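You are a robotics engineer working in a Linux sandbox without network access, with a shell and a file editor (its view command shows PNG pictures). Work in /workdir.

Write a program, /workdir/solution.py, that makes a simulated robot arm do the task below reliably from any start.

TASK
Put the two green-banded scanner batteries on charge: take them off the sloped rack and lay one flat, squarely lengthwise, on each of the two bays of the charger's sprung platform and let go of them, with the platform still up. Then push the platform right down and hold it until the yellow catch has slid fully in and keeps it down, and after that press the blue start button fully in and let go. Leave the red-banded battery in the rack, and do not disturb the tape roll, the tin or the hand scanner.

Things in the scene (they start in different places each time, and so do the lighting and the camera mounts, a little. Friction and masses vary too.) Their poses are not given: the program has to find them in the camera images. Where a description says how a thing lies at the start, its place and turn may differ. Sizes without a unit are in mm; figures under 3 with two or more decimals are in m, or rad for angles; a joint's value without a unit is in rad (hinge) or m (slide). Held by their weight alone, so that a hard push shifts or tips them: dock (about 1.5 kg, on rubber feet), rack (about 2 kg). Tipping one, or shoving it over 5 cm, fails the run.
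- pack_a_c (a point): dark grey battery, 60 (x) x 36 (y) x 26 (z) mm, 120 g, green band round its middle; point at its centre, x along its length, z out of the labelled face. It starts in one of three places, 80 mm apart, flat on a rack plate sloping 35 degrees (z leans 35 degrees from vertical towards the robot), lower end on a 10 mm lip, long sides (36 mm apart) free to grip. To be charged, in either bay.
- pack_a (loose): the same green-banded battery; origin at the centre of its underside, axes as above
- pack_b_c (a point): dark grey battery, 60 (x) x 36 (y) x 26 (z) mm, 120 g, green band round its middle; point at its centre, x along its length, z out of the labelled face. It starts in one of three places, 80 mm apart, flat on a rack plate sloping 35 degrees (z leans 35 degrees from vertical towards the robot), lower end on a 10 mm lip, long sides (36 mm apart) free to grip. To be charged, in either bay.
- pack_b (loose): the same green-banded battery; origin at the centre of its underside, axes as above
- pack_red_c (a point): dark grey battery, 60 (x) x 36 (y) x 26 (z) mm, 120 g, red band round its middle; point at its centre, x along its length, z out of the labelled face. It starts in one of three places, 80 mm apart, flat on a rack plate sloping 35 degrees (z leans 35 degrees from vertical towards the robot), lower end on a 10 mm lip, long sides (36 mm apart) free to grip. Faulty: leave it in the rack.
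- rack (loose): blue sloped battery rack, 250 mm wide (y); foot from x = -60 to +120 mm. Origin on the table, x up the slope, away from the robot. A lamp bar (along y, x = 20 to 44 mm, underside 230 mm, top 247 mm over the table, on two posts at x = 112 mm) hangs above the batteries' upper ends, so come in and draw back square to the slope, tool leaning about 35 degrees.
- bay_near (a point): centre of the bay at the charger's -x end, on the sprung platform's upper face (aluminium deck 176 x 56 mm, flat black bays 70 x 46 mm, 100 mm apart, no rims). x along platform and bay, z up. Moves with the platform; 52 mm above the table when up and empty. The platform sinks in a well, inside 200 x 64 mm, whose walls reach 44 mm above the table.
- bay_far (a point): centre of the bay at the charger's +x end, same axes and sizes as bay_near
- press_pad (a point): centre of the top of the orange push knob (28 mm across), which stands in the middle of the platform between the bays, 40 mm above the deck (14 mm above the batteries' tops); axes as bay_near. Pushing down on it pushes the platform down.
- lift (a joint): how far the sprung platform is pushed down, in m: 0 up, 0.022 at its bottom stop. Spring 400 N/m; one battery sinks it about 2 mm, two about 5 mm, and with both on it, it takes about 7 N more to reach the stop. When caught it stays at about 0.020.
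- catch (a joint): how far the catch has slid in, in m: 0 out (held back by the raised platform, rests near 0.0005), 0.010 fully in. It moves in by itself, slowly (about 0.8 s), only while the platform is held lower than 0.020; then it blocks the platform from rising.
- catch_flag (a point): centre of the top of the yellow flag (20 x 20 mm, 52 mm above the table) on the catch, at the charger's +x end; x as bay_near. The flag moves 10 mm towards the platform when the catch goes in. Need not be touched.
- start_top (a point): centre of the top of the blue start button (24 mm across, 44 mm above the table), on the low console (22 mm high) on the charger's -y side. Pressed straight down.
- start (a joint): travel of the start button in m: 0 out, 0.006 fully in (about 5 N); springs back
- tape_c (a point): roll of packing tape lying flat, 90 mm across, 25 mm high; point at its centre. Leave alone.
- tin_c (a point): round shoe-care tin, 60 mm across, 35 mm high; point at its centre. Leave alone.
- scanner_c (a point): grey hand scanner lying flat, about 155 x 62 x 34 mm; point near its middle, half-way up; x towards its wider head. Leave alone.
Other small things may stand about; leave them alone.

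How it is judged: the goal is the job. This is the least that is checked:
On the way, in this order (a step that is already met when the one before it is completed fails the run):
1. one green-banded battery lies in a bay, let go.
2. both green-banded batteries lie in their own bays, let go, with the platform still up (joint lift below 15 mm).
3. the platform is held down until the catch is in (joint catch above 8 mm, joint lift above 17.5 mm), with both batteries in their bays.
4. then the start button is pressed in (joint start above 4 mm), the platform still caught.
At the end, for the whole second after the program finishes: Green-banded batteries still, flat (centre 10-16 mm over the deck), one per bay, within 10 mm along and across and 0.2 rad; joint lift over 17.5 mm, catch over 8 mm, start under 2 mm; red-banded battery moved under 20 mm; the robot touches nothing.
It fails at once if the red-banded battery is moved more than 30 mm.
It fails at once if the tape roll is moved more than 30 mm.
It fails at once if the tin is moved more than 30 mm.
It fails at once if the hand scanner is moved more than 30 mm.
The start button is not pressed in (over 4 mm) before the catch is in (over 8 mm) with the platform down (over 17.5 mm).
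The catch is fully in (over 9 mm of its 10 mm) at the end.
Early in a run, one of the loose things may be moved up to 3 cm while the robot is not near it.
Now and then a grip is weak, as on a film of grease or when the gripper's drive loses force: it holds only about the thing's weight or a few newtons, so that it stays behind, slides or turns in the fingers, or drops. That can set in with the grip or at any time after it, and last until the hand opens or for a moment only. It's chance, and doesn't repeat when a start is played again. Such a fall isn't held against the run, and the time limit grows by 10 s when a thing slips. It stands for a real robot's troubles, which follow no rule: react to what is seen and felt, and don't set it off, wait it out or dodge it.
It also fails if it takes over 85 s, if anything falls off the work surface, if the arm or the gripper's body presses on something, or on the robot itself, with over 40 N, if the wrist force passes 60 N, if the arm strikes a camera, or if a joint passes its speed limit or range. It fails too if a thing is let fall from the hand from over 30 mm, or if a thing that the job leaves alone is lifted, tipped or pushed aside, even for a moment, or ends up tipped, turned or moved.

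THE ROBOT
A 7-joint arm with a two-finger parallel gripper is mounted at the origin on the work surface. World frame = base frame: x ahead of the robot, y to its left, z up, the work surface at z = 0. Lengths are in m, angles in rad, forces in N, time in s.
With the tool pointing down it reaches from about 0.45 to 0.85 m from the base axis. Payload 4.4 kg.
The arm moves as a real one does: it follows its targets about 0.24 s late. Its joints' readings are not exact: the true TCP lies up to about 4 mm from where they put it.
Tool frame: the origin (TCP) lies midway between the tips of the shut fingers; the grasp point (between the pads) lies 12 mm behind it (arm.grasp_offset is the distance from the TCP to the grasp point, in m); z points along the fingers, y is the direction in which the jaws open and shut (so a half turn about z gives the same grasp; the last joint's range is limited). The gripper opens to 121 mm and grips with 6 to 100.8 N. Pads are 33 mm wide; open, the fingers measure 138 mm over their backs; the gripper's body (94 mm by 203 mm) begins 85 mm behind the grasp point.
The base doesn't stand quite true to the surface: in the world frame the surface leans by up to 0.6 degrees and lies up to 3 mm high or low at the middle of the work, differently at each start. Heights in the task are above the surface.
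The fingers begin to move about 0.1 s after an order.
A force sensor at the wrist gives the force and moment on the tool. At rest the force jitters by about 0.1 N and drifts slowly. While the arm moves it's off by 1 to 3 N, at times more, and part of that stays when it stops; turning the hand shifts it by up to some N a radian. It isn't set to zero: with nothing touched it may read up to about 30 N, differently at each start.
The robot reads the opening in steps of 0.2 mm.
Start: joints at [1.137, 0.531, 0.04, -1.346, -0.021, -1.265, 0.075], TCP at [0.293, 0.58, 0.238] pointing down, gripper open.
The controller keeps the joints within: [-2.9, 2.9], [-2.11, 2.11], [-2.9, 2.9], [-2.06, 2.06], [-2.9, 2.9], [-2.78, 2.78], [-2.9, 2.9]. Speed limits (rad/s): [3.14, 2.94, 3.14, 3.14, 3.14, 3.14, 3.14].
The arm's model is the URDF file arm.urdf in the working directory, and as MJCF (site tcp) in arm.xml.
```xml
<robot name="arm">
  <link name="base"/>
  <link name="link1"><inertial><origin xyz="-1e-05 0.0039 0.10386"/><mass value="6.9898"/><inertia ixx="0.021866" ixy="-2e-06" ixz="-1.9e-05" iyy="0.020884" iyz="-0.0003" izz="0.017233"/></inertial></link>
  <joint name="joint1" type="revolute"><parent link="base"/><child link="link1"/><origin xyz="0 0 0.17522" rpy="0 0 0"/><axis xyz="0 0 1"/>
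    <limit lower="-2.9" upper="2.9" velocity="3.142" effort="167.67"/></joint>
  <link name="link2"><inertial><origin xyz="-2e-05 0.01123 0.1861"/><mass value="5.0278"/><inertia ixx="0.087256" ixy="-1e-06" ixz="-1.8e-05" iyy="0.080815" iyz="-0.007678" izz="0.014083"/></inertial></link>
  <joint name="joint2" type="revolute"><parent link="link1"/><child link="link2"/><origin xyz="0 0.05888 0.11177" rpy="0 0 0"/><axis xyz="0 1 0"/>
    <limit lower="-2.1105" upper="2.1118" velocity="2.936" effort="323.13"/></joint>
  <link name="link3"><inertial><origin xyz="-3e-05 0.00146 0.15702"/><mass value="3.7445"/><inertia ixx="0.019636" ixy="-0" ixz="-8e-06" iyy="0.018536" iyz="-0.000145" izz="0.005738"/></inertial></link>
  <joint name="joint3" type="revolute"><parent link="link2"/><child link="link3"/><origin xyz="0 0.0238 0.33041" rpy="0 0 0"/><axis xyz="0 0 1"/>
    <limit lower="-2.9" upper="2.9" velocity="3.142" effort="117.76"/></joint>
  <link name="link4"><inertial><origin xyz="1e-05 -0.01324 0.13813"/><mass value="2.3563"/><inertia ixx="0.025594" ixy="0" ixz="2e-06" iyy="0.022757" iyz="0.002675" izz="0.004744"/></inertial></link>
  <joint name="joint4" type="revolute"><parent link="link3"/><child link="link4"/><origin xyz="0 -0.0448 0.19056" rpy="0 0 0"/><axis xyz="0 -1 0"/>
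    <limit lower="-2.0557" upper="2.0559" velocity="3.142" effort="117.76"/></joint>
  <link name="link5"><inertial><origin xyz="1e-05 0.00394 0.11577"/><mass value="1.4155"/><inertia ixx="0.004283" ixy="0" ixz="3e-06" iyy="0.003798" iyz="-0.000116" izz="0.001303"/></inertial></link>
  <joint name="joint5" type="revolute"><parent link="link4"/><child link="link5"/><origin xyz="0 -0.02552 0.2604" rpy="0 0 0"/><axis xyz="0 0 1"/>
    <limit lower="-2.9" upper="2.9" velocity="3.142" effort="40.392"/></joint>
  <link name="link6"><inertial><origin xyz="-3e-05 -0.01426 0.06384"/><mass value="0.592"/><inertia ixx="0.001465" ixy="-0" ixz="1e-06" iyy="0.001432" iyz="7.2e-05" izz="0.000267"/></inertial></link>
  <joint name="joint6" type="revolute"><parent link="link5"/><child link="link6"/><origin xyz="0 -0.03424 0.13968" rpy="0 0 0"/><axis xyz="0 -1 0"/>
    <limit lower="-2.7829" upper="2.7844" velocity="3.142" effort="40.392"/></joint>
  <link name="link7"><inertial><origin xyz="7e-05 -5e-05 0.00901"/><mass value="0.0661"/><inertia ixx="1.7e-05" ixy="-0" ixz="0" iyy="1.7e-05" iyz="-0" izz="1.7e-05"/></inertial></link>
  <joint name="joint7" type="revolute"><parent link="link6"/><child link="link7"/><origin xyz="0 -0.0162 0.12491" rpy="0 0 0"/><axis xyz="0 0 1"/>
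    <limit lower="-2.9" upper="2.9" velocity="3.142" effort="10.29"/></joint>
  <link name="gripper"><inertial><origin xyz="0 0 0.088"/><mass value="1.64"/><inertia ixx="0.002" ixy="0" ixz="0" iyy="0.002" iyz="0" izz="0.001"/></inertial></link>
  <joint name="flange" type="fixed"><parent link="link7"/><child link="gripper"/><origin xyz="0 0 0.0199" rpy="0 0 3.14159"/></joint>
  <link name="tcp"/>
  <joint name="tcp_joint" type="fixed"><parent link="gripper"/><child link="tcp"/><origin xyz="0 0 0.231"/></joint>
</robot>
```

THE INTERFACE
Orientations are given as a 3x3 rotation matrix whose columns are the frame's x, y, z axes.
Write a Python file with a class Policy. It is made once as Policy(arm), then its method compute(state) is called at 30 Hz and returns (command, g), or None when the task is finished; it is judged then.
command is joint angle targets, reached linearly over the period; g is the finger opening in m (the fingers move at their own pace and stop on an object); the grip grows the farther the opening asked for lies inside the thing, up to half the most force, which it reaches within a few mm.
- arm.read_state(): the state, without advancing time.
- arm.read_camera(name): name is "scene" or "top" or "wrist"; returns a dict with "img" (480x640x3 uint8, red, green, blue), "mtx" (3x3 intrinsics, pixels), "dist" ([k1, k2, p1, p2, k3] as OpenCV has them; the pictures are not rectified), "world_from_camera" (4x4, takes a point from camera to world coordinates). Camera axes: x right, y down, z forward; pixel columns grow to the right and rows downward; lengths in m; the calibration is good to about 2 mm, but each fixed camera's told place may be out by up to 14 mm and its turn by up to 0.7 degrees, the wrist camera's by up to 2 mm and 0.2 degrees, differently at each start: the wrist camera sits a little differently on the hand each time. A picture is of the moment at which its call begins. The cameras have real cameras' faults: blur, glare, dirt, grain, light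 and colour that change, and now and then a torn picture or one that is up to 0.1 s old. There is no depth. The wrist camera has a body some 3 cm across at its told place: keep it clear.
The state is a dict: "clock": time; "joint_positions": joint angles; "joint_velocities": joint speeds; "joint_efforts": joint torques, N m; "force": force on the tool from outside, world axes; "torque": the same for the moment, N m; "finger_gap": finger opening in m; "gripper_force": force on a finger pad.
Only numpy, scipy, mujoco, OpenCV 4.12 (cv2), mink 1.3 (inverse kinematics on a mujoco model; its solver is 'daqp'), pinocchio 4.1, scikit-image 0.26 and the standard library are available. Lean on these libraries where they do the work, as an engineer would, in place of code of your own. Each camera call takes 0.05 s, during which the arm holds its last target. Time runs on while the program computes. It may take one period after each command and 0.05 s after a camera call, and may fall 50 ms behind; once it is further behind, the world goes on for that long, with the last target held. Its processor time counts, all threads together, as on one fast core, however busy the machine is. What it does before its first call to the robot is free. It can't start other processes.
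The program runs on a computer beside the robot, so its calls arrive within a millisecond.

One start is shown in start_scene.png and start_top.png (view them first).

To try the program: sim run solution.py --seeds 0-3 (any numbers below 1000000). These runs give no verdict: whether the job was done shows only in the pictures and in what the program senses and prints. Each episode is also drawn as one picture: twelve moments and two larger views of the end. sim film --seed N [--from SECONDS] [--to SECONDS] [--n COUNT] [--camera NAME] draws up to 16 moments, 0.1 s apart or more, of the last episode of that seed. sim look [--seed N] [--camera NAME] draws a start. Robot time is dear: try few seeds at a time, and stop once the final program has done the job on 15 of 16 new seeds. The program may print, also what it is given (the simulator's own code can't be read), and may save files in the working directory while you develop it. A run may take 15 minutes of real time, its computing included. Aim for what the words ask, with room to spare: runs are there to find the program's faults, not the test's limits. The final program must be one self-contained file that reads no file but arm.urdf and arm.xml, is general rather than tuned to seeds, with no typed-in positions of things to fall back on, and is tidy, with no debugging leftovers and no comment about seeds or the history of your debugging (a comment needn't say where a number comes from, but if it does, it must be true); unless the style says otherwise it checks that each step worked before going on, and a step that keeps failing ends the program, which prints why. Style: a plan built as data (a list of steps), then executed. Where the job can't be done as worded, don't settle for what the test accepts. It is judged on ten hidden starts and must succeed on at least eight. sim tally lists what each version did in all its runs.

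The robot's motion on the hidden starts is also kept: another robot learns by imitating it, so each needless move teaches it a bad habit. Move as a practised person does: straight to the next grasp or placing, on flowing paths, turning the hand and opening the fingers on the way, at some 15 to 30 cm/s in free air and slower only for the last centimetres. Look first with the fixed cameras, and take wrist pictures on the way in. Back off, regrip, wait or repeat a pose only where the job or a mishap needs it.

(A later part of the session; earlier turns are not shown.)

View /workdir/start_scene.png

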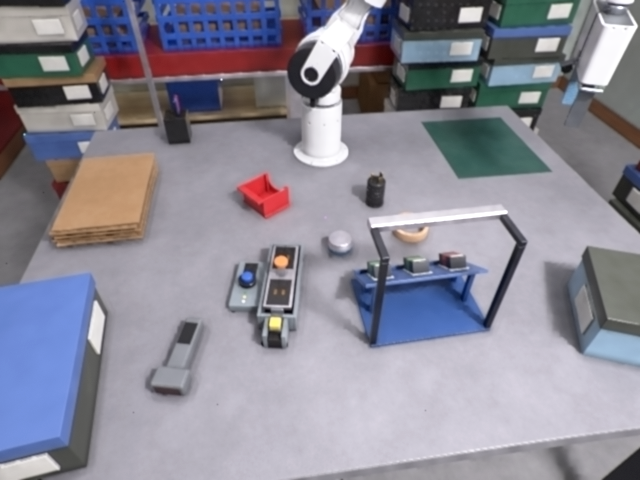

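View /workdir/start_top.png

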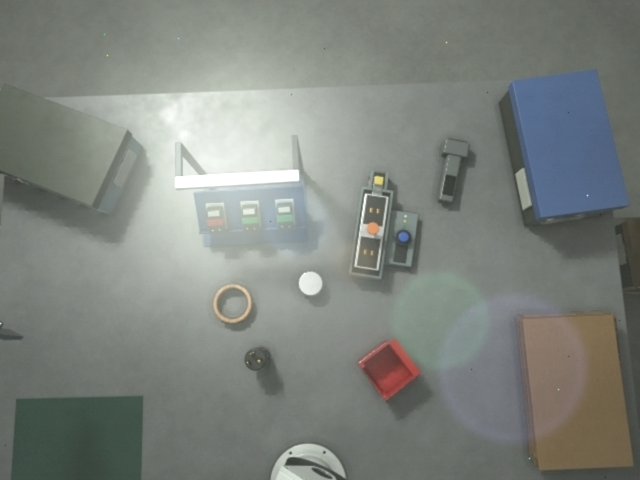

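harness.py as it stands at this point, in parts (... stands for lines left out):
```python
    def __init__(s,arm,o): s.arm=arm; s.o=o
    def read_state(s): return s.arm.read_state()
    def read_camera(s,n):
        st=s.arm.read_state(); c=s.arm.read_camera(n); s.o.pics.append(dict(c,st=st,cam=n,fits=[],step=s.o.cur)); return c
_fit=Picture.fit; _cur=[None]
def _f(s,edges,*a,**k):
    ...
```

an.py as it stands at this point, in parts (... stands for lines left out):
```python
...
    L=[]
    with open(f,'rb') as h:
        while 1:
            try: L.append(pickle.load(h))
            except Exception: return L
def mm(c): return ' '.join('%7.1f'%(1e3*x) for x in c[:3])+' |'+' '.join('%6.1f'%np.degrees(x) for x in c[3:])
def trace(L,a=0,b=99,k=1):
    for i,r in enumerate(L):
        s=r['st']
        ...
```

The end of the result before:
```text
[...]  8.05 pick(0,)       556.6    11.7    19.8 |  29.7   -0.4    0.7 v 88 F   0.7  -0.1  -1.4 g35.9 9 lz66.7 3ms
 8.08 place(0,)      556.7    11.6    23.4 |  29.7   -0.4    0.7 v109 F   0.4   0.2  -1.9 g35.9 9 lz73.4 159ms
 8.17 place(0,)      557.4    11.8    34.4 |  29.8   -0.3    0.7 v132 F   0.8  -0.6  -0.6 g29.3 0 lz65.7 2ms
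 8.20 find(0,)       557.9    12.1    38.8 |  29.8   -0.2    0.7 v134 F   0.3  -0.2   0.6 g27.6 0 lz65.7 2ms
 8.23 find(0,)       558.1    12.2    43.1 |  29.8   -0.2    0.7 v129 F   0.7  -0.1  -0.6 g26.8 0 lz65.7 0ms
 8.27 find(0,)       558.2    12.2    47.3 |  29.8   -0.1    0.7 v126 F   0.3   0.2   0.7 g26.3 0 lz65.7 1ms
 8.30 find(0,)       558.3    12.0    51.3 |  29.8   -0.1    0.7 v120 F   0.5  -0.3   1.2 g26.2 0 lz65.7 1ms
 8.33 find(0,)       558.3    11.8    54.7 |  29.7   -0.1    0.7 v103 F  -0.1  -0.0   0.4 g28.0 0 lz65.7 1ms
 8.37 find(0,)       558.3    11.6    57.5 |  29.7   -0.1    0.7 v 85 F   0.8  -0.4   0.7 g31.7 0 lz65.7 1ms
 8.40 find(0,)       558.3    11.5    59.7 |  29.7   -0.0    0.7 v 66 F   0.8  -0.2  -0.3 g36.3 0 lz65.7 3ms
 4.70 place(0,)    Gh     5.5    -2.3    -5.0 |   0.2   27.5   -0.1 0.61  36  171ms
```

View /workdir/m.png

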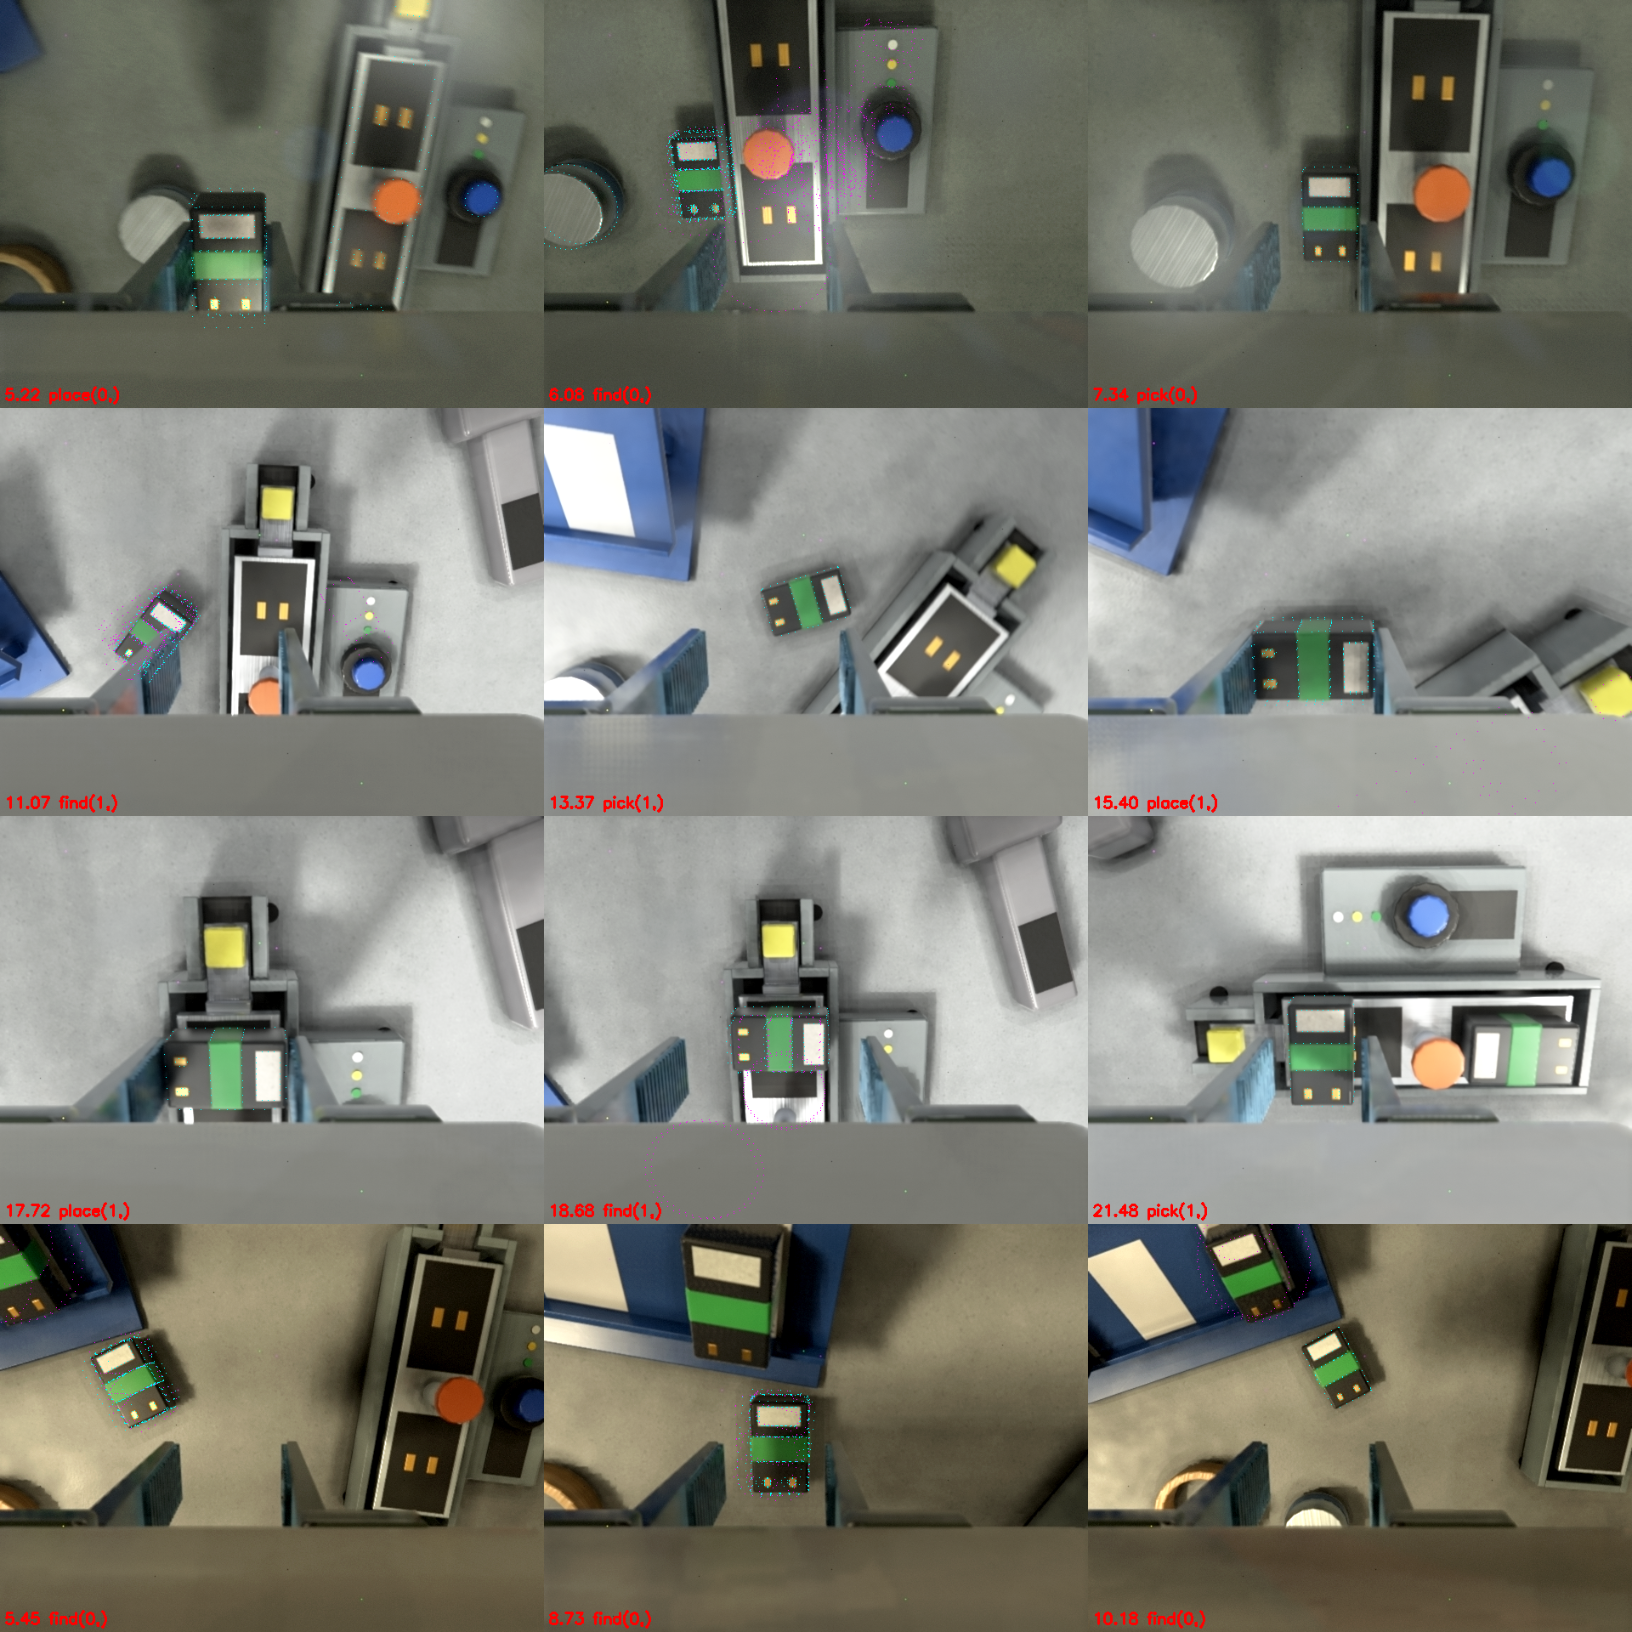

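```bash
cd /workdir; python - <<'E'
s=open('solution.py').read()
def rep(a,b):
    global s
    assert s.count(a)==1,(s.count(a),a); s=s.replace(a,b)
def between(a,b,new):
    global s
    i=s.index(a); j=s.index(b,i); s=s[:i]+new+s[j:]
between("    def grasp_elsewhere(","    @staticmethod\n    def gripped",'''    def grasp_elsewhere(self, index):
        """The same for a pack that has fallen: the easiest grasp, by its sides or its ends, that
        leaves the fingers room and from which it can be laid flat."""
        pack, cloud = self.packs[index].pose, self.obstacles(index)
        close_by = cloud[np.linalg.norm(cloud - pack[:3, 3], axis=1) < 0.12]
        options = []
        for axis, sign, lean in itertools.product((1, 0), (1, -1), np.radians(np.arange(-45, 46, 15))):
            jaws = sign * pack[:3, axis]
            yaw, roll = np.arctan2(-jaws[0], jaws[1]), np.arcsin(np.clip(jaws[2], -1, 1))
            if abs(roll) > 0.8 or abs(yaw - bearing(pack)) > GREATEST_SWING:
                continue
            upright = frame(pack[:3, 3], yaw, 0, np.clip(roll, -0.4, 0.4))
            slant = np.arccos(min(1.0, abs((upright @ frame(pitch=lean))[:3, 2] @ pack[:3, 2])))
            centred = backed(upright @ frame(pitch=lean), tips_from_centre(min(slant, 0.9), 0.009))
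            ways = self.layings(index, gripped(centred, pack))
            fingers = finger_boxes(2 * (PACK_HALF[axis] + MARGINS[-1]))
            for aside in (0.0, -0.007, 0.007) if ways else ():
                hand = shifted(centred, aside * upright[:3, 0])
                pinch = max(0.0, 0.005 - clearance(hand, fingers, close_by))
                effort = 0.5 * abs(lean) + 0.3 * abs(yaw - self.path.lead[3]) + 60 * abs(aside)
                options.append((ways[0][0] + effort + 1500 * pinch, hand))
        for _, hand in sorted(options, key=lambda option: option[0]):
            if self.can_take(hand, cloud) and self.can_take(backed(hand, 0.06), cloud):
                return hand, hand[:3, 2]
        raise Failed("the pack lies where the hand can't get at it")

''')
between("    @staticmethod\n    def gripped","    # ------------------------------------------------------------ the steps","")
rep('''def tips_from_centre(''','''def gripped(hand, pack):
    """A pack's pose in the hand once the fingers have centred and squared it."""
    grip = np.linalg.inv(hand) @ pack
    jaws = grip[:3, jaw_axis(grip)]
    grip[:3, :3] = Rotation.align_vectors([(0, np.sign(jaws[1]), 0)], [jaws])[0].as_matrix() @ grip[:3, :3]
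    grip[1, 3] = 0.0
    return grip


def tips_from_centre(''')
rep("self.gripped(","gripped(")
rep("and swing < 2.2:","and swing < GREATEST_SWING:")
rep("OVER_BAY = ","GREATEST_SWING = 2.2                    # of the hand's yaw from facing away from the base\nOVER_BAY = ")
rep("least = min(least, gaps.min(), lowest)","least = min(least, gaps.min(initial=np.inf), lowest)")
rep("TRIES = 4","TRIES = 5")
rep("margins, slow_from = (MARGINS, 0.015) if racked else (MARGINS[2:], 0.045)","margins, slow_from, slow = (MARGINS, 0.015, CLOSE_IN) if racked else (MARGINS[2:], 0.05, WARY)")
rep("yield from self.go([Leg(over(0.0), CLOSE_IN)], [guard, look])","yield from self.go([Leg(over(0.0), slow)], [guard, look])")
rep("TRAVEL, APPROACH, CLOSE_IN, FEEL, CREEP = 0.26, 0.14, 0.06, 0.014, 0.008   # m/s","TRAVEL, APPROACH, CLOSE_IN, WARY, FEEL, CREEP = 0.26, 0.14, 0.06, 0.04, 0.014, 0.008   # m/s")
rep("self.bump_guard(12.0)","self.bump_guard(10.0)")
rep('''        self.bystanders = []
        for edges, cloud in BYSTANDERS:
            fit = picture.best_fit(edges, table @ BYSTANDER_SHIFTS, STANDING, 2)
            if fit.good and fit.share > 0.7:
                self.bystanders.append(place_points(fit.pose, cloud))
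''','''        self.bystanders = []
        for edges, cloud in BYSTANDERS:
            fit = picture.best_fit(edges, table @ BYSTANDER_SHIFTS, STANDING, 2)
            points = place_points(fit.pose, cloud)
            inside_pack = (np.abs(place_points(np.linalg.inv(pack), points)) < PACK_HALF - 0.008).all(1)
            if fit.good and not inside_pack.any():
                self.bystanders.append(points)
''')
rep("if not picture.sees(picture.project(place_points(pack, 1.5 * PACK_CORNERS))[None]).all():","if picture.sees(picture.project(place_points(pack, PACK_CORNERS))[None]).sum() < 7:")
open('solution.py','w').write(s)
h=open('harness.py').read().replace("dict(c,st=st,cam=n","dict(c,img=cv2.imencode('.jpg',c['img'],[1,97,cv2.IMWRITE_JPEG_SAMPLING_FACTOR,cv2.IMWRITE_JPEG_SAMPLING_FACTOR_444])[1],st=st,cam=n")
open('harness.py','w').write(h)
h=open('an.py').read().replace("try: L.append(pickle.load(h))\n            except Exception: return L","try: L.append(pickle.load(h))\n            except Exception: return L\n            for p in L[-1]['pics']:\n                if p['img'].ndim<3: p['img']=cv2.imdecode(p['img'],1)")
open('an.py','w').write(h)
E
sed -n '/^# -* the job/,$p' solution.py; awk 'length>110' solution.py; wc -l solution.py
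```

```bash
cd /workdir; ./dev.sh e 18-18 drop.py; ./dev.sh e 20-24 drop.py
```

```text
# ---------------------------------------------------------------- the job

PERIOD = 1 / 30
LOOK_EVERY = 0.2                        # s between wrist pictures
TRIES = 5
MARGINS = (0.013, 0.009, 0.006, 0.004)  # between each open finger and the pack, widest first
SQUEEZE = 0.010                         # the opening asked for lies this far inside the pack
RACK_LEAN = np.radians(30)              # of the hand; the full slope is at the edge of its reach
GREATEST_SWING = 2.2                    # of the hand's yaw from facing away from the base
OVER_BAY = 0.060                        # a carried pack clears the knob at this height over the deck
KNOB_ROOM = 0.0015                      # packs are laid this much further from the knob than mid-bay
REGRIP_ROOM = 0.012                     # and this much when laid down only to be gripped anew
BAY_TOLERANCE = (0.007, 0.007, 0.008, 0.15, 0.15, 0.13)


class Failed(Exception):
    """A step did not work; the message says why."""


def jaw_axis(grip):
    """Which of a held pack's axes runs from finger to finger."""
    return int(np.abs(grip[1, :3]).argmax())


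def gripped(hand, pack):
    """A pack's pose in the hand once the fingers have centred and squared it."""
    grip = np.linalg.inv(hand) @ pack
    jaws = grip[:3, jaw_axis(grip)]
    grip[:3, :3] = Rotation.align_vectors([(0, np.sign(jaws[1]), 0)], [jaws])[0].as_matrix() @ grip[:3, :3]
    grip[1, 3] = 0.0
    return grip


def tips_from_centre(slant, floor):
    """How far back from a flat pack's centre slanting fingertips must stay to keep off its floor."""
    return (floor - PACK_HALF[2] + 0.014 * abs(np.sin(slant))) / np.cos(slant)


class Policy:
    def __init__(self, arm):
        self.arm = arm
        self.kinematics = Kinematics()
        self.rack = self.charger = self.red = None
        self.packs = []          # beliefs about the green packs; pack i goes to bay i
        self.seated = set()      # the packs that have been laid on the platform
        self.grip = None         # belief about the held pack's pose in the hand frame
        self.bystanders = []     # point clouds of things near a fallen pack
        self.forces = deque(maxlen=8)
        self.joints = None
        self.program = self.execute(PLAN)

    # ------------------------------------------------------------ running the plan

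    def compute(self, state):
        self.sense(state)
        self.forces.append(self.force)
        if self.joints is None:
            self.joints = np.array(state["joint_positions"])
            self.opening = state["finger_gap"]
            self.path = Path(self.hand)
            self.first_elbow, self.swing = self.joints[2], 0.0
            self.commanded_at = self.looked_at = self.clock - PERIOD
        try:
            next(self.program)
        except StopIteration:
            return None
        now = self.arm.read_state()["clock"]
        duration = float(np.clip(now - self.commanded_at, PERIOD, 0.09))
        self.commanded_at = now
        self.swing = min(1.0, self.swing + duration / 1.6)
        elbow = np.interp(np.cos(np.pi * self.swing), (-1, 1), (ELBOW_SWING, self.first_elbow))
        self.joints = self.kinematics.step(self.path.advance(duration), self.joints, elbow, duration)
        return self.joints, self.opening

    def sense(self, state):
        self.clock, self.gap = state["clock"], state["finger_gap"]
        self.force, self.pad_force = np.array(state["force"]), state["gripper_force"]
        self.hand = self.kinematics.hand(np.array(state["joint_positions"]))

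    def execute(self, plan):
        queue, failures = deque(plan), Counter()
        while queue:
            step = queue.popleft()
            try:
                yield from step.action(self, *step.arguments)
            except Failed as reason:
                failures[step.name] += 1
                print(f"{self.clock:.1f} s: '{step.name}' failed: {reason}")
                if failures[step.name] >= TRIES:
                    print(f"Giving up: '{step.name}' has failed {TRIES} times.")
                    return
                queue.extendleft(reversed([*step.remedy, step]))
                yield
        print(f"Done after {self.clock:.1f} s.")

    # ------------------------------------------------------------ moving

    def until(self, done, patience=np.inf, watch=()):
        """Let time pass, calling the watchers, until done(). Says whether that came in time."""
        deadline = self.clock + patience
        while not done():
            if self.clock > deadline:
                return False
            for watcher in watch:
                watcher()
            yield
        return True

    def pause(self, seconds):
        yield from self.until(lambda: False, seconds)

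    def go(self, legs, watch=()):
        """Run a route. Returns before the hand is at its end, so that the next flows on from it."""
        self.path.follow(legs)
        yield from self.until(lambda: self.path.arrived, watch=watch)

    def settle(self, within, watch=()):
        """Wait for the hand to come to the end of its route."""
        if not (yield from self.until(lambda: distance(self.hand, self.path.head) < within, 1.5, watch)):
            self.path.stop_at(self.hand)
            raise Failed("the hand did not get where it was sent")

    def draw_back(self, length, watch=()):
        goal = backed(self.path.head, length)
        yield from self.go([Leg(lambda: goal, APPROACH)], watch)

    def obstacles(self, but=None):
        packs = [self.red] + [pack for i, pack in enumerate(self.packs) if i != but]
        return np.vstack([place_points(self.rack, RACK_CLOUD),
                          place_points(self.charger.pose, CHARGER_CLOUD)]
                         + [place_points(pack.pose, PACK_CLOUD) for pack in packs] + self.bystanders)

    def route(self, goal, but=None):
        """Legs to a goal: straight, or bowed just enough to keep clear of the rack and charger."""
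        boxes = [BODY_BOX, CAMERA_BOX, *finger_boxes(self.opening)] + [LOAD_BOX] * bool(self.grip)
        cloud = self.obstacles(but)
        start, end = self.path.lead, coordinates(goal())

        def room(bow, share):
            at = start + share * (end - start)
            return clearance(frame(at[:3] + bow * (1 - abs(2 * share - 1)), *at[3:]), boxes, cloud)

        wanted = min(0.03, 0.8 * room(0, 0), 0.8 * room(0, 1))
        away = 0.6 * UP - 0.8 * self.rack[:3, 0]
        rooms = []
        for size in np.arange(0, 0.13, 0.02):
            rooms.append((min(room(size * away, share) for share in np.linspace(0.1, 0.9, 9)), size))
            if rooms[-1][0] >= wanted:
                break
        size = max(rooms)[1]
        middle = (start + end) / 2
        via = frame(middle[:3] + size * away, *middle[3:])
        return [Leg(lambda: via, TRAVEL)] * bool(size) + [Leg(goal, TRAVEL)]

    def bump_guard(self, limit):
        """A watcher that stops the hand when the wrist force departs from its present value."""
        base = np.mean(self.forces, axis=0)

        def guard():
            if np.linalg.norm(self.force - base) > limit:
                self.path.stop_at(self.hand)
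                raise Failed("the hand met something")
        return guard

    def grip_guard(self, index):
        """A watcher that keeps track of the held pack and stops the hand if the fingers lose it."""
        def guard():
            self.packs[index].pose = self.hand @ self.grip.pose
            if self.gap < self.opening + SQUEEZE / 2:
                self.grip = None
                self.path.stop_at(self.path.target)
                raise Failed("the pack slipped out of the fingers")
        return guard

    def push(self, surface, travel, force):
        """Push the shut fingers down on a sprung thing until it is felt at its stop."""
        stop = raised(surface, -travel)
        yield from self.go([Leg(lambda: raised(surface, 0.012), APPROACH)])
        base = np.mean(self.forces, axis=0)
        self.path.follow([Leg(lambda: raised(stop, 0.007), CLOSE_IN),
                          Leg(lambda: raised(stop, 0.001), FEEL),
                          Leg(lambda: raised(stop, -0.008), CREEP)])
        felt = yield from self.until(lambda: (self.force - base)[2] > force, 3.0)
        self.path.stop_at(self.hand)
        if not felt or self.hand[2, 3] > stop[2, 3] + 0.006:
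            yield from self.draw_back(travel + 0.02)
            raise Failed("it stopped too high" if felt else "no stop was felt")
        yield from self.pause(0.1)

    def open_round(self, grasp, width, margins, cloud):
        """Open the fingers for a pack, by the widest margin that its neighbours allow."""
        rooms = np.array([min(0.005, clearance(grasp, finger_boxes(width + 2 * margin), cloud))
                          for margin in margins])
        self.opening = width + 2 * margins[int(np.argmax(rooms > rooms.max() - 0.001))]

    # ------------------------------------------------------------ looking

    def picture(self, name="wrist"):
        self.sense(self.arm.read_state())
        picture = Picture(self.arm.read_camera(name))
        self.looked_at = self.clock
        if name == "wrist":
            for box in PALM_BOX, *finger_boxes(self.gap):
                picture.hide(place_points(self.hand, box_points(*box)))
        return picture

    def looker(self, *uses, when=lambda: True):
        """A watcher that takes a wrist picture now and then and hands it to each of the uses."""
        def look():
            if self.clock - self.looked_at > LOOK_EVERY - PERIOD / 2 and when():
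                picture = self.picture()
                for use in uses:
                    use(picture)
        return look

    def see_pack(self, picture, pack, colour=GREEN):
        """Fit a pack at rest: where it is expected, or else on a band seen near there."""
        edges, freedom = PACK_EDGES[colour], lying(pack.pose)
        fit = picture.fit(edges, pack.pose, freedom)
        if fit.share < 0.8 or not fit.good:
            guesses = [picture.on_band(pack.pose[None], spot)[0]
                       for spot in picture.band_spots(colour, pack.pose[:3, 3])]
            fit = best([fit] + [picture.fit(edges, guess, freedom) for guess in guesses
                                if distance(guess, pack.pose) < 0.05][:2])
        if fit.good:
            pack.add(fit.pose)
        return fit.good

    def in_rack(self, pack):
        middle = self.rack @ SLOTS[1]
        error = np.abs(difference(middle, squared_up(pack, middle)))
        return np.all(error < (0.04, 0.13, 0.02, 0.25, 0.25, 0.5))

    def see_rack(self, picture):
        """Fit the packs in the rack. The red one can't be mistaken, so it places the rest."""
        racked = [pack for pack in self.packs if self.in_rack(pack.pose)]
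        before = self.red.pose
        if racked and self.see_pack(picture, self.red, RED):
            shift = (self.red.pose - before)[:3, 3]
            self.rack = shifted(self.rack, shift)
            for pack in racked:
                if not pack.sightings:
                    pack.pose = shifted(pack.pose, shift)
        for pack in racked:
            self.see_pack(picture, pack)

    def see_grip(self, picture):
        """Fit the held pack, which may have slid or turned in the fingers."""
        edges = PACK_EDGES[GREEN]
        freedom = IN_FINGERS if jaw_axis(self.grip.pose) == 1 else IN_FINGERS[[1, 0, 2, 4, 3, 5]]
        fit = picture.fit(edges, self.hand @ self.grip.pose, freedom, (7, 4, 3))
        other = fit
        if fit.share < 0.7:
            other = best([fit, picture.best_fit(edges, self.hand @ SLIPS @ self.grip.pose, freedom, 2)])
        if fit.share < 0.88:
            other = picture.retilted(other, freedom)
        fit = other if other.share > fit.share + 0.08 else fit
        if fit.good:
            self.grip.add(np.linalg.inv(self.hand) @ fit.pose)
        picture.hide(place_points(self.hand @ self.grip.pose, PACK_CORNERS))

    def see_charger(self, picture):
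        """Fit the charger where it is expected, or else search round about for it."""
        for index in self.seated:
            picture.hide(place_points(self.packs[index].pose, PACK_CORNERS))
        edges, guess = CHARGER_EDGES[len(self.seated)], self.charger.pose
        fit = picture.fit(edges, guess, STANDING_STILL if self.seated else STANDING)
        if fit.share < 0.65:
            fit = best([fit, picture.best_fit(edges, guess @ CHARGER_SHIFTS, STANDING, 2)])
        if fit.good and (fit.support > 25 or distance(fit.pose, guess) < 0.006):
            self.charger.add(fit.pose)

    def see_stray(self, picture, index):
        """Look for a green pack, lying any way up, that is not the other one."""
        last, other = self.packs[index].pose, self.packs[1 - index].pose
        other_band = backed(other, 0.01)[:3, 3]
        apart = picture.pixels_across(0.022, other_band)
        fits = [self.stray_at(picture, spot)
                for spot in picture.band_spots(GREEN, last[:3, 3] * (1, 1, 0.5))[:3]
                if np.linalg.norm(spot - picture.project(other_band)) > apart]
        fits = [fit for fit in fits if fit.good and distance(fit.pose, other) > 0.024]
        if fits:
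            self.packs[index] = Belief(best(fits).pose)
        return bool(fits)

    def stray_at(self, picture, spot):
        """Fit a pack to a green spot. One picture tells depth and tilt poorly, so a pack is
        taken to lie flat on something known unless it clearly leans."""
        resting = self.resting_at(picture, spot)
        if not 0.25 < resting.share < 0.85:
            return resting
        leaning = picture.best_fit(PACK_EDGES[GREEN], picture.on_band(LEANING, spot), FREE, 5)
        leaning = picture.retilted(leaning, FREE)
        band = leaning.pose[:3, 3] + band_middle(leaning.pose[None], leaning.pose[:3, 3] - picture.eye)[0]
        resting = best([resting, self.resting_at(picture, picture.project(band))])
        lowest = place_points(leaning.pose, PACK_CORNERS)[:, 2].min() - self.charger.pose[2, 3]
        return leaning if lowest > -0.006 and leaning.merit > 1.25 * resting.merit else resting

    def resting_at(self, picture, spot):
        """The best fit to a green spot of a pack lying on the table, the deck or the rack."""
        edges, table = PACK_EDGES[GREEN], self.charger.pose[2, 3]
        on_table = picture.on_band(frame((0, 0, table)) @ ON_A_FACE, spot)
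        on_deck = picture.on_band(frame((0, 0, table + DECK_HEIGHT - SINK_PER_PACK)) @ ON_A_FACE, spot)
        on_rack = picture.on_band(self.rack @ SLOTS[1] @ np.array(HALF_TURNS), spot)
        guesses = list(picture.likeliest(edges, on_table, 4))
        if np.all(np.abs(difference(self.charger.pose, on_deck[0])[:2]) < (0.1, 0.035)):
            guesses += list(picture.likeliest(edges, on_deck, 3))
        guesses += [guess for guess in on_rack if self.in_rack(guess)]
        return best([picture.fit(edges, guess, 0.6 * lying(guess)) for guess in guesses])
< truncated lines 310-321 >
...rs.append(points)

    def go_to_see(self, point):
        """Bring the wrist camera over a point, leaning as far as the lamp bar makes necessary."""
        cloud, yaw = self.obstacles(), np.arctan2(point[1], point[0])
        views = [frame(point, yaw, lean) @ frame((-0.04, 0, 0.15)) for lean in np.radians((-10, 0, 15, 25))]
        view = max(views, key=lambda hand: min(0.05, clearance(hand, [BODY_BOX, CAMERA_BOX], cloud)))
        if self.path.lead[2] < KNOB_HEIGHT + 0.01:
            yield from self.draw_back(0.05)
        yield from self.go(self.route(lambda: view))
        yield from self.until(lambda: distance(self.hand, view) < 0.002, 1.0)

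    # ------------------------------------------------------------ choosing hand poses

    def bay(self, index, load, room=0.0):
        """The pose of a pack lying in a bay, with so many packs on the platform."""
        x = BAY_X[index] + np.sign(BAY_X[index]) * room
        return self.charger.pose @ frame((x, 0, DECK_HEIGHT - load * SINK_PER_PACK + PACK_HALF[2]))

    def lies_in_bay(self, index):
        bay = self.bay(index, len(self.seated | {index}))
        return np.all(np.abs(difference(bay, squared_up(self.packs[index].pose, bay))) < BAY_TOLERANCE)

    def layings(self, index, grip):
        """Ways to lay a held pack flat in its bay, as (cost, room from the knob, turn in the bay),
        best first. Laid crosswise, or held by its ends, it will have to be gripped anew."""
        ways = []
        for quarters, roll in itertools.product(range(4), (0, np.pi)):
            turn = frame(yaw=quarters * np.pi / 2, roll=roll)
            hand = self.bay(index, 1) @ turn @ np.linalg.inv(grip)
            swing = abs(coordinates(hand)[3] - bearing(hand))
            final = quarters % 2 == 0 and jaw_axis(grip) == 1
            if hand[2, 2] > np.cos(np.radians(62)) and swing < GREATEST_SWING:
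                cost = np.arccos(min(hand[2, 2], 1.0)) + 0.2 * swing + 2 * (not final)
                ways.append((cost, KNOB_ROOM if final else REGRIP_ROOM, turn))
        return sorted(ways, key=lambda way: way[0])

    def can_take(self, hand, cloud):
        return (clearance(hand, [BODY_BOX, CAMERA_BOX], cloud) > 0.008
                and self.kinematics.reaches(hand, self.joints))

    def grasp_in_rack(self, index):
        """The hand's pose for a pack in the rack, and the way back from it: square to the slope."""
        pack = squared_up(self.packs[index].pose, self.rack @ SLOTS[1])
        slant = RACK_LEAN - SLOPE
        return backed(pack, tips_from_centre(slant, 0.006)) @ frame(pitch=slant), pack[:3, 2]

    def grasp_elsewhere(self, index):
        """The same for a pack that has fallen: the easiest grasp, by its sides or its ends, that
        leaves the fingers room and from which it can be laid flat."""
        pack, cloud = self.packs[index].pose, self.obstacles(index)
        close_by = cloud[np.linalg.norm(cloud - pack[:3, 3], axis=1) < 0.12]
        options = []
        for axis, sign, lean in itertools.product((1, 0), (1, -1), np.radians(np.arange(-45, 46, 15))):
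            jaws = sign * pack[:3, axis]
            yaw, roll = np.arctan2(-jaws[0], jaws[1]), np.arcsin(np.clip(jaws[2], -1, 1))
            if abs(roll) > 0.8 or abs(yaw - bearing(pack)) > GREATEST_SWING:
                continue
            upright = frame(pack[:3, 3], yaw, 0, np.clip(roll, -0.4, 0.4))
            slant = np.arccos(min(1.0, abs((upright @ frame(pitch=lean))[:3, 2] @ pack[:3, 2])))
            centred = backed(upright @ frame(pitch=lean), tips_from_centre(min(slant, 0.9), 0.009))
            ways = self.layings(index, gripped(centred, pack))
            fingers = finger_boxes(2 * (PACK_HALF[axis] + MARGINS[-1]))
            for aside in (0.0, -0.007, 0.007) if ways else ():
                hand = shifted(centred, aside * upright[:3, 0])
                pinch = max(0.0, 0.005 - clearance(hand, fingers, close_by))
                effort = 0.5 * abs(lean) + 0.3 * abs(yaw - self.path.lead[3]) + 60 * abs(aside)
                options.append((ways[0][0] + effort + 1500 * pinch, hand))
        for _, hand in sorted(options, key=lambda option: option[0]):
            if self.can_take(hand, cloud) and self.can_take(backed(hand, 0.06), cloud):
                return hand, hand[:3, 2]
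        raise Failed("the pack lies where the hand can't get at it")

    # ------------------------------------------------------------ the steps

    def survey(self):
        """Find the rack and the charger with the fixed cameras."""
        centre, yaws = np.array([0.6, 0.0, 0.0]), np.radians(np.arange(-75, 76, 1.5))
        rack = charger = (None, None, 0.0)
        for name in ("top", "top", "scene"):
            picture = self.picture(name)
            rack = max(rack, picture.spot(RACK_MARKS, centre, 0.5, yaws), key=lambda f: f[2])
            charger = max(charger, picture.spot(CHARGER_MARKS, centre, 0.5, yaws), key=lambda f: f[2])
            if min(rack[2], charger[2]) > 0.04:
                break
        if min(rack[2], charger[2]) < 0.015:
            yield from self.pause(0.5)
            raise Failed("the rack and the charger were not both seen")
        self.rack, red_slot, _ = rack
        self.charger = Belief(charger[0])
        self.packs = [Belief(self.rack @ slot) for slot in SLOTS]
        self.red = self.packs.pop(red_slot)

    def pick(self, index):
        """Come in square to the pack, looking on the way, grip it and draw it out."""
        if self.grip or index in self.seated:
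            return
        pack = self.packs[index]
        pack.sightings.clear()
        racked = self.in_rack(pack.pose)
        grasp, way_back = self.grasp_in_rack(index) if racked else self.grasp_elsewhere(index)
        on_pack, way_back = np.linalg.inv(pack.pose) @ grasp, way_back @ pack.pose[:3, :3]
        width = 2 * PACK_HALF[jaw_axis(np.linalg.inv(on_pack))]
        margins, slow_from, slow = (MARGINS, 0.015, CLOSE_IN) if racked else (MARGINS[2:], 0.05, WARY)

        def over(length):
            def goal():
                hand = shifted(pack.pose @ on_pack, pack.pose[:3, :3] @ way_back * length)
                tips = place_points(hand, box_points((-0.014, -width / 2 - 0.014, 0), (0.014, width / 2 + 0.014, 0)))
                return raised(hand, max(0.0, self.charger.pose[2, 3] + 0.005 - tips[:, 2].min()))
            return goal

        def see(picture):
            if racked:
                self.see_rack(picture)
            else:
                self.see_pack(picture, pack)
            if pack.sightings:
                self.open_round(over(0.0)(), width, margins, self.obstacles(index))

        look = self.looker(see, when=lambda: distance(self.hand, grasp) < 0.25)
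        self.opening = width + 2 * margins[0]
        if np.any(np.abs(difference(grasp, self.path.head)) > (0.012, 0.006, 0.09, 0.15, 0.15, 0.15)):
            if distance(self.path.head, grasp) < 0.04:
                yield from self.draw_back(0.05)
            yield from self.go(self.route(over(0.085), index), [look])
        if not (yield from self.until(lambda: pack.sightings, 1.2, [look])):
            raise Failed("the pack is not where it was expected")
        guard = self.bump_guard(10.0)
        if distance(self.path.head, over(0.0)()) > slow_from:
            yield from self.go([Leg(over(slow_from), APPROACH)], [guard, look])
        yield from self.go([Leg(over(0.0), slow)], [guard, look])
        yield from self.settle(0.003, [guard])
        self.opening = width - SQUEEZE
        yield from self.until(lambda: self.pad_force > 20, 0.9)
        if self.pad_force < 20 or abs(self.gap - width) > 0.004:
            raise Failed(f"poor grip: {self.pad_force:.0f} N at {1000 * self.gap:.0f} mm")
        self.grip = Belief(gripped(self.hand, pack.pose))
        clear = over(0.055)()
        yield from self.go([Leg(lambda: clear, APPROACH)], [self.grip_guard(index)])

    def place(self, index):
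        """Carry the held pack to its bay, lay it down, let go and draw back."""
        if index in self.seated:
            return
        grip, load, cloud = self.grip, len(self.seated) + 1, self.obstacles(index)
        as_planned = grip.pose

        def over(height):
            return lambda: raised(self.bay(index, load, room), height) @ turn @ np.linalg.inv(grip.pose)

        def turn_guard():
            if np.linalg.norm(difference(as_planned, grip.pose)[3:]) > 0.35:
                raise Failed("the pack has turned in the fingers")

        def wrist_pictures_help():
            return 0.02 < distance(self.hand, over(0.0)()) < 0.22

        for _, room, turn in self.layings(index, grip.pose):
            if self.can_take(over(0.0)(), cloud):
                break
        else:
            raise Failed("the hand can't lay the pack flat as it holds it")
        watch = [self.grip_guard(index), turn_guard,
                 self.looker(self.see_grip, self.see_charger, when=wrist_pictures_help)]
        self.charger.sightings.clear()
        if distance(self.path.head, over(0.0)()) < OVER_BAY:
            clear = raised(self.path.head, 0.04)
            yield from self.go([Leg(lambda: clear, APPROACH)], watch)
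        yield from self.go(self.route(over(OVER_BAY + load * SINK_PER_PACK), index), watch)
        if not (yield from self.until(lambda: self.charger.sightings, 1.2, watch)):
            raise Failed("the charger was not seen")
        watch.append(self.bump_guard(10.0))
        yield from self.go([Leg(over(0.015), APPROACH), Leg(over(-0.001), CLOSE_IN)], watch)
        yield from self.settle(0.0015, watch)

        pack = self.packs[index] = Belief(self.hand @ grip.pose)
        self.grip = None
        self.seated.add(index)
        width = self.gap
        self.open_round(self.hand, width, MARGINS, self.obstacles(index))
        yield from self.until(lambda: self.gap > width + 0.005, 1.0)
        yield from self.draw_back(0.052, [self.looker(lambda picture: self.see_pack(picture, pack))])

    def confirm(self, index):
        """Check that a pack has been seen lying square in its bay."""
        pack = self.packs[index]
        look = self.looker(lambda picture: self.see_pack(picture, pack))
        if not pack.sightings:
            yield from self.go_to_see(self.bay(index, 1)[:3, 3])
            yield from self.until(lambda: pack.sightings, 0.7, [look])
        if not (pack.sightings and self.lies_in_bay(index)):
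            self.seated.discard(index)
            raise Failed("the pack does not lie square in its bay")

    def find(self, index):
        """After a mishap, find a pack that is not in the hand and see how it lies."""
        if self.grip:
            return
        for other in self.seated:
            self.packs[other].sightings.clear()
        self.opening = max(self.opening, 2 * (PACK_HALF[1] + MARGINS[1]), self.gap + 2 * MARGINS[-1])
        yield from self.pause(0.5)
        places = self.places_to_look(index)
        while not self.see_stray(picture := self.picture(), index):
            if (point := next(places, None)) is None:
                raise Failed("the pack is nowhere to be seen")
            yield from self.go_to_see(point)
        pack = self.packs[index].pose
        if self.lies_in_bay(index):
            self.packs[index].add(pack)
            self.seated.add(index)
        elif not self.in_rack(pack):
            if picture.sees(picture.project(place_points(pack, PACK_CORNERS))[None]).sum() < 7:
                yield from self.go_to_see(pack[:3, 3])
                self.see_stray(picture := self.picture(), index)
            self.see_bystanders(picture, self.packs[index].pose)

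    def places_to_look(self, index):
        """Below where a lost pack was last, then where the fixed cameras see green."""
        last, other = self.packs[index].pose[:3, 3], self.packs[1 - index].pose[:3, 3]
        yield last * (1, 1, 0) + 0.03 * UP
        for name in ("top", "scene"):
            picture = self.picture(name)
            points = [picture.at_height(spot, 0.03) for spot in picture.band_spots(GREEN, last)
                      if np.linalg.norm(spot - picture.project(other)) > 15]
            yield from [point for point in points if np.linalg.norm(point - last) < 0.35][:1]

    def latch(self):
        """Push the platform to its stop and hold it until the catch is seen to have slid in."""
        sunk = len(self.seated) * SINK_PER_PACK
        knob = self.charger.pose @ frame((0, 0, KNOB_HEIGHT - sunk))
        slid = [-np.inf, 0.0]

        def see_flag(picture):
            fit = picture.best_fit(FLAG_EDGES, self.charger.pose @ FLAG_SHIFTS, SLIDING, 1)
            if fit.good:
                slid.append(-difference(self.charger.pose, fit.pose)[0])

        def caught():
            return slid[-1] > 0.75 * CATCH_TRAVEL and abs(slid[-1] - slid[-2]) < 0.0005

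        self.opening = 0.0
        yield from self.go([Leg(lambda: raised(knob, 0.018), TRAVEL)])
        yield from self.push(knob, LIFT_AT_STOP - sunk, 12.0)
        held = yield from self.until(caught, 2.5, [self.looker(see_flag)])
        yield from self.draw_back(0.02 if held else 0.035)
        if not held:
            raise Failed("the catch was not seen to slide in")

    def press_start(self):
        """Press the start button to its stop, let go and draw back."""
        button = self.charger.pose @ frame(BUTTON)
        yield from self.go([Leg(lambda: raised(button, 0.04), TRAVEL)])
        yield from self.push(button, BUTTON_TRAVEL, 9.0)
        yield from self.draw_back(0.05)
        yield from self.until(lambda: distance(self.hand, self.path.head) < 0.002, 1.0)


# ---------------------------------------------------------------- the plan

class Step(NamedTuple):
    name: str
    action: Callable
    arguments: tuple = ()
    remedy: tuple = ()   # the steps to take before this one is tried again


def steps_for(index, bay):
    find = Step(f"find the pack for the {bay} bay", Policy.find, (index,))
    pick = Step(f"pick the pack for the {bay} bay", Policy.pick, (index,), (find,))
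    place = Step(f"lay the pack in the {bay} bay", Policy.place, (index,), (find, pick))
    confirm = Step(f"check the {bay} bay", Policy.confirm, (index,), (find, pick, place))
    return pick, place, confirm


PICK_NEAR, PLACE_NEAR, CHECK_NEAR = steps_for(0, "near")
PICK_FAR, PLACE_FAR, CHECK_FAR = steps_for(1, "far")

PLAN = [
    Step("find the rack and the charger", Policy.survey),
    PICK_NEAR, PLACE_NEAR, CHECK_NEAR,
    PICK_FAR, PLACE_FAR, CHECK_FAR,
    CHECK_NEAR,   # needs no motion unless a mishap since may have knocked that pack
    Step("latch the platform", Policy.latch),
    Step("press start", Policy.press_start),
]
                weighted = slope.T * (used * edges.trust * clarity / ((1 + miss ** 2) * max(1.5, spread)) ** 2)
                tips = place_points(hand, box_points((-0.014, -width / 2 - 0.014, 0), (0.014, width / 2 + 0.014, 0)))
1244 solution.py
```

```text
seed 18: ran (34.49 s, 0.21 s of it while the program computed)
  peaks (forces smoothed over 0.04 s; joint_speed as a share of its limit): {'wrist_N': 25.05, 'joint_speed': 0.35}
  printed:
    drop (0, 1.4631830086249762)
    data/re_3455.pkl
    5.5 s: 'lay the pack in the near bay' failed: the pack slipped out of the fingers
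    13.6 s: 'check the near bay' failed: the pack does not lie square in its bay
    Done after 33.2 s.
    0.0:survey() 0.1:pick(0,) 3.52:place(0,) 5.55:find(0,) 6.08:pick(0,) 10.32:place(0,) 13.62:confirm(0,) 13.66:find(0,) 14.19:pick(0,) 18.49:place(0,) 22.23:confirm(0,) 22.23:pick(1,) 25.38:place(1,) 28.21:confirm(1,) 28.21:confirm(0,) 28.21:latch() 30.66:press_start()
seed 18 drawn, picture: /workdir/pics/film_35_18.png
1 run
seed 20: ran (22.98 s, 0.13 s of it while the program computed)
  peaks (forces smoothed over 0.04 s; joint_speed as a share of its limit): {'wrist_N': 22.12, 'joint_speed': 0.44}
  printed:
    drop (0, 0.2067111549898627)
    data/re_6901.pkl
    4.9 s: 'lay the pack in the near bay' failed: the pack slipped out of the fingers
    Done after 21.7 s.
    0.0:survey() 0.0:pick(0,) 4.13:place(0,) 4.93:find(0,) 5.47:pick(0,) 8.52:place(0,) 11.23:confirm(0,) 11.23:pick(1,) 14.25:place(1,) 16.78:confirm(1,) 16.78:confirm(0,) 16.78:latch() 19.32:press_start()
seed 21: ran (26.56 s, 0.17 s of it while the program computed)
  peaks (forces smoothed over 0.04 s; joint_speed as a share of its limit): {'wrist_N': 20.22, 'joint_speed': 0.28}
  printed:
    drop (1, -0.06239817132761527)
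    data/re_3975.pkl
    10.1 s: 'lay the pack in the far bay' failed: the pack slipped out of the fingers
    Done after 25.3 s.
    0.0:survey() 0.0:pick(0,) 3.77:place(0,) 6.68:confirm(0,) 6.68:pick(1,) 9.57:place(1,) 10.1:find(1,) 12.93:pick(1,) 15.81:place(1,) 18.52:confirm(1,) 18.52:confirm(0,) 19.74:latch() 22.59:press_start()
seed 22: ran (24.37 s, 0.21 s of it while the program computed)
  peaks (forces smoothed over 0.04 s; joint_speed as a share of its limit): {'wrist_N': 19.75, 'joint_speed': 0.37}
  printed:
    drop (0, 0.5628349238789624)
    data/re_2676.pkl
    4.7 s: 'lay the pack in the near bay' failed: the pack slipped out of the fingers
    Done after 23.1 s.
    0.0:survey() 0.0:pick(0,) 3.57:place(0,) 4.7:find(0,) 6.22:pick(0,) 9.28:place(0,) 11.89:confirm(0,) 11.89:pick(1,) 15.24:place(1,) 18.27:confirm(1,) 18.27:confirm(0,) 18.27:latch() 20.74:press_start()
seed 23: ran (34.13 s, 0.27 s of it while the program computed)
  peaks (forces smoothed over 0.04 s; joint_speed as a share of its limit): {'wrist_N': 20.97, 'joint_speed': 0.41}
  printed:
    drop (0, 1.0953716428216689)
    data/re_8429.pkl
    5.1 s: 'lay the pack in the near bay' failed: the pack slipped out of the fingers
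    13.7 s: 'check the near bay' failed: the pack does not lie square in its bay
    Done after 32.8 s.
    0.0:survey() 0.0:pick(0,) 3.48:place(0,) 5.15:find(0,) 6.58:pick(0,) 10.57:place(0,) 13.65:confirm(0,) 13.68:find(0,) 14.22:pick(0,) 18.5:place(0,) 22.23:confirm(0,) 22.23:pick(1,) 24.98:place(1,) 27.48:confirm(1,) 27.48:confirm(0,) 27.48:latch() 30.13:press_start()
seed 24: ran (27.22 s, 0.07 s of it while the program computed)
  peaks (forces smoothed over 0.04 s; joint_speed as a share of its limit): {'wrist_N': 22.17, 'joint_speed': 0.49}
  printed:
    drop (0, 1.0399539807291642)
    data/re_1219.pkl
    5.1 s: 'lay the pack in the near bay' failed: the pack slipped out of the fingers
    14.1 s: 'lay the pack in the far bay' failed: the pack slipped out of the fingers
    Done after 25.9 s.
    0.0:survey() 0.0:pick(0,) 3.5:place(0,) 5.12:find(0,) 5.65:pick(0,) 8.64:place(0,) 10.96:confirm(0,) 10.96:pick(1,) 13.97:place(1,) 14.11:find(1,) 14.64:pick(1,) 16.84:place(1,) 19.51:confirm(1,) 19.51:confirm(0,) 20.76:latch() 23.49:press_start()
seed 20 drawn, picture: /workdir/pics/film_40_20.png
seed 21 drawn, picture: /workdir/pics/film_40_21.png
seed 22 drawn, picture: /workdir/pics/film_40_22.png
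seed 23 drawn, picture: /workdir/pics/film_40_23.png
seed 24 drawn, picture: /workdir/pics/film_40_24.png
5 run
```

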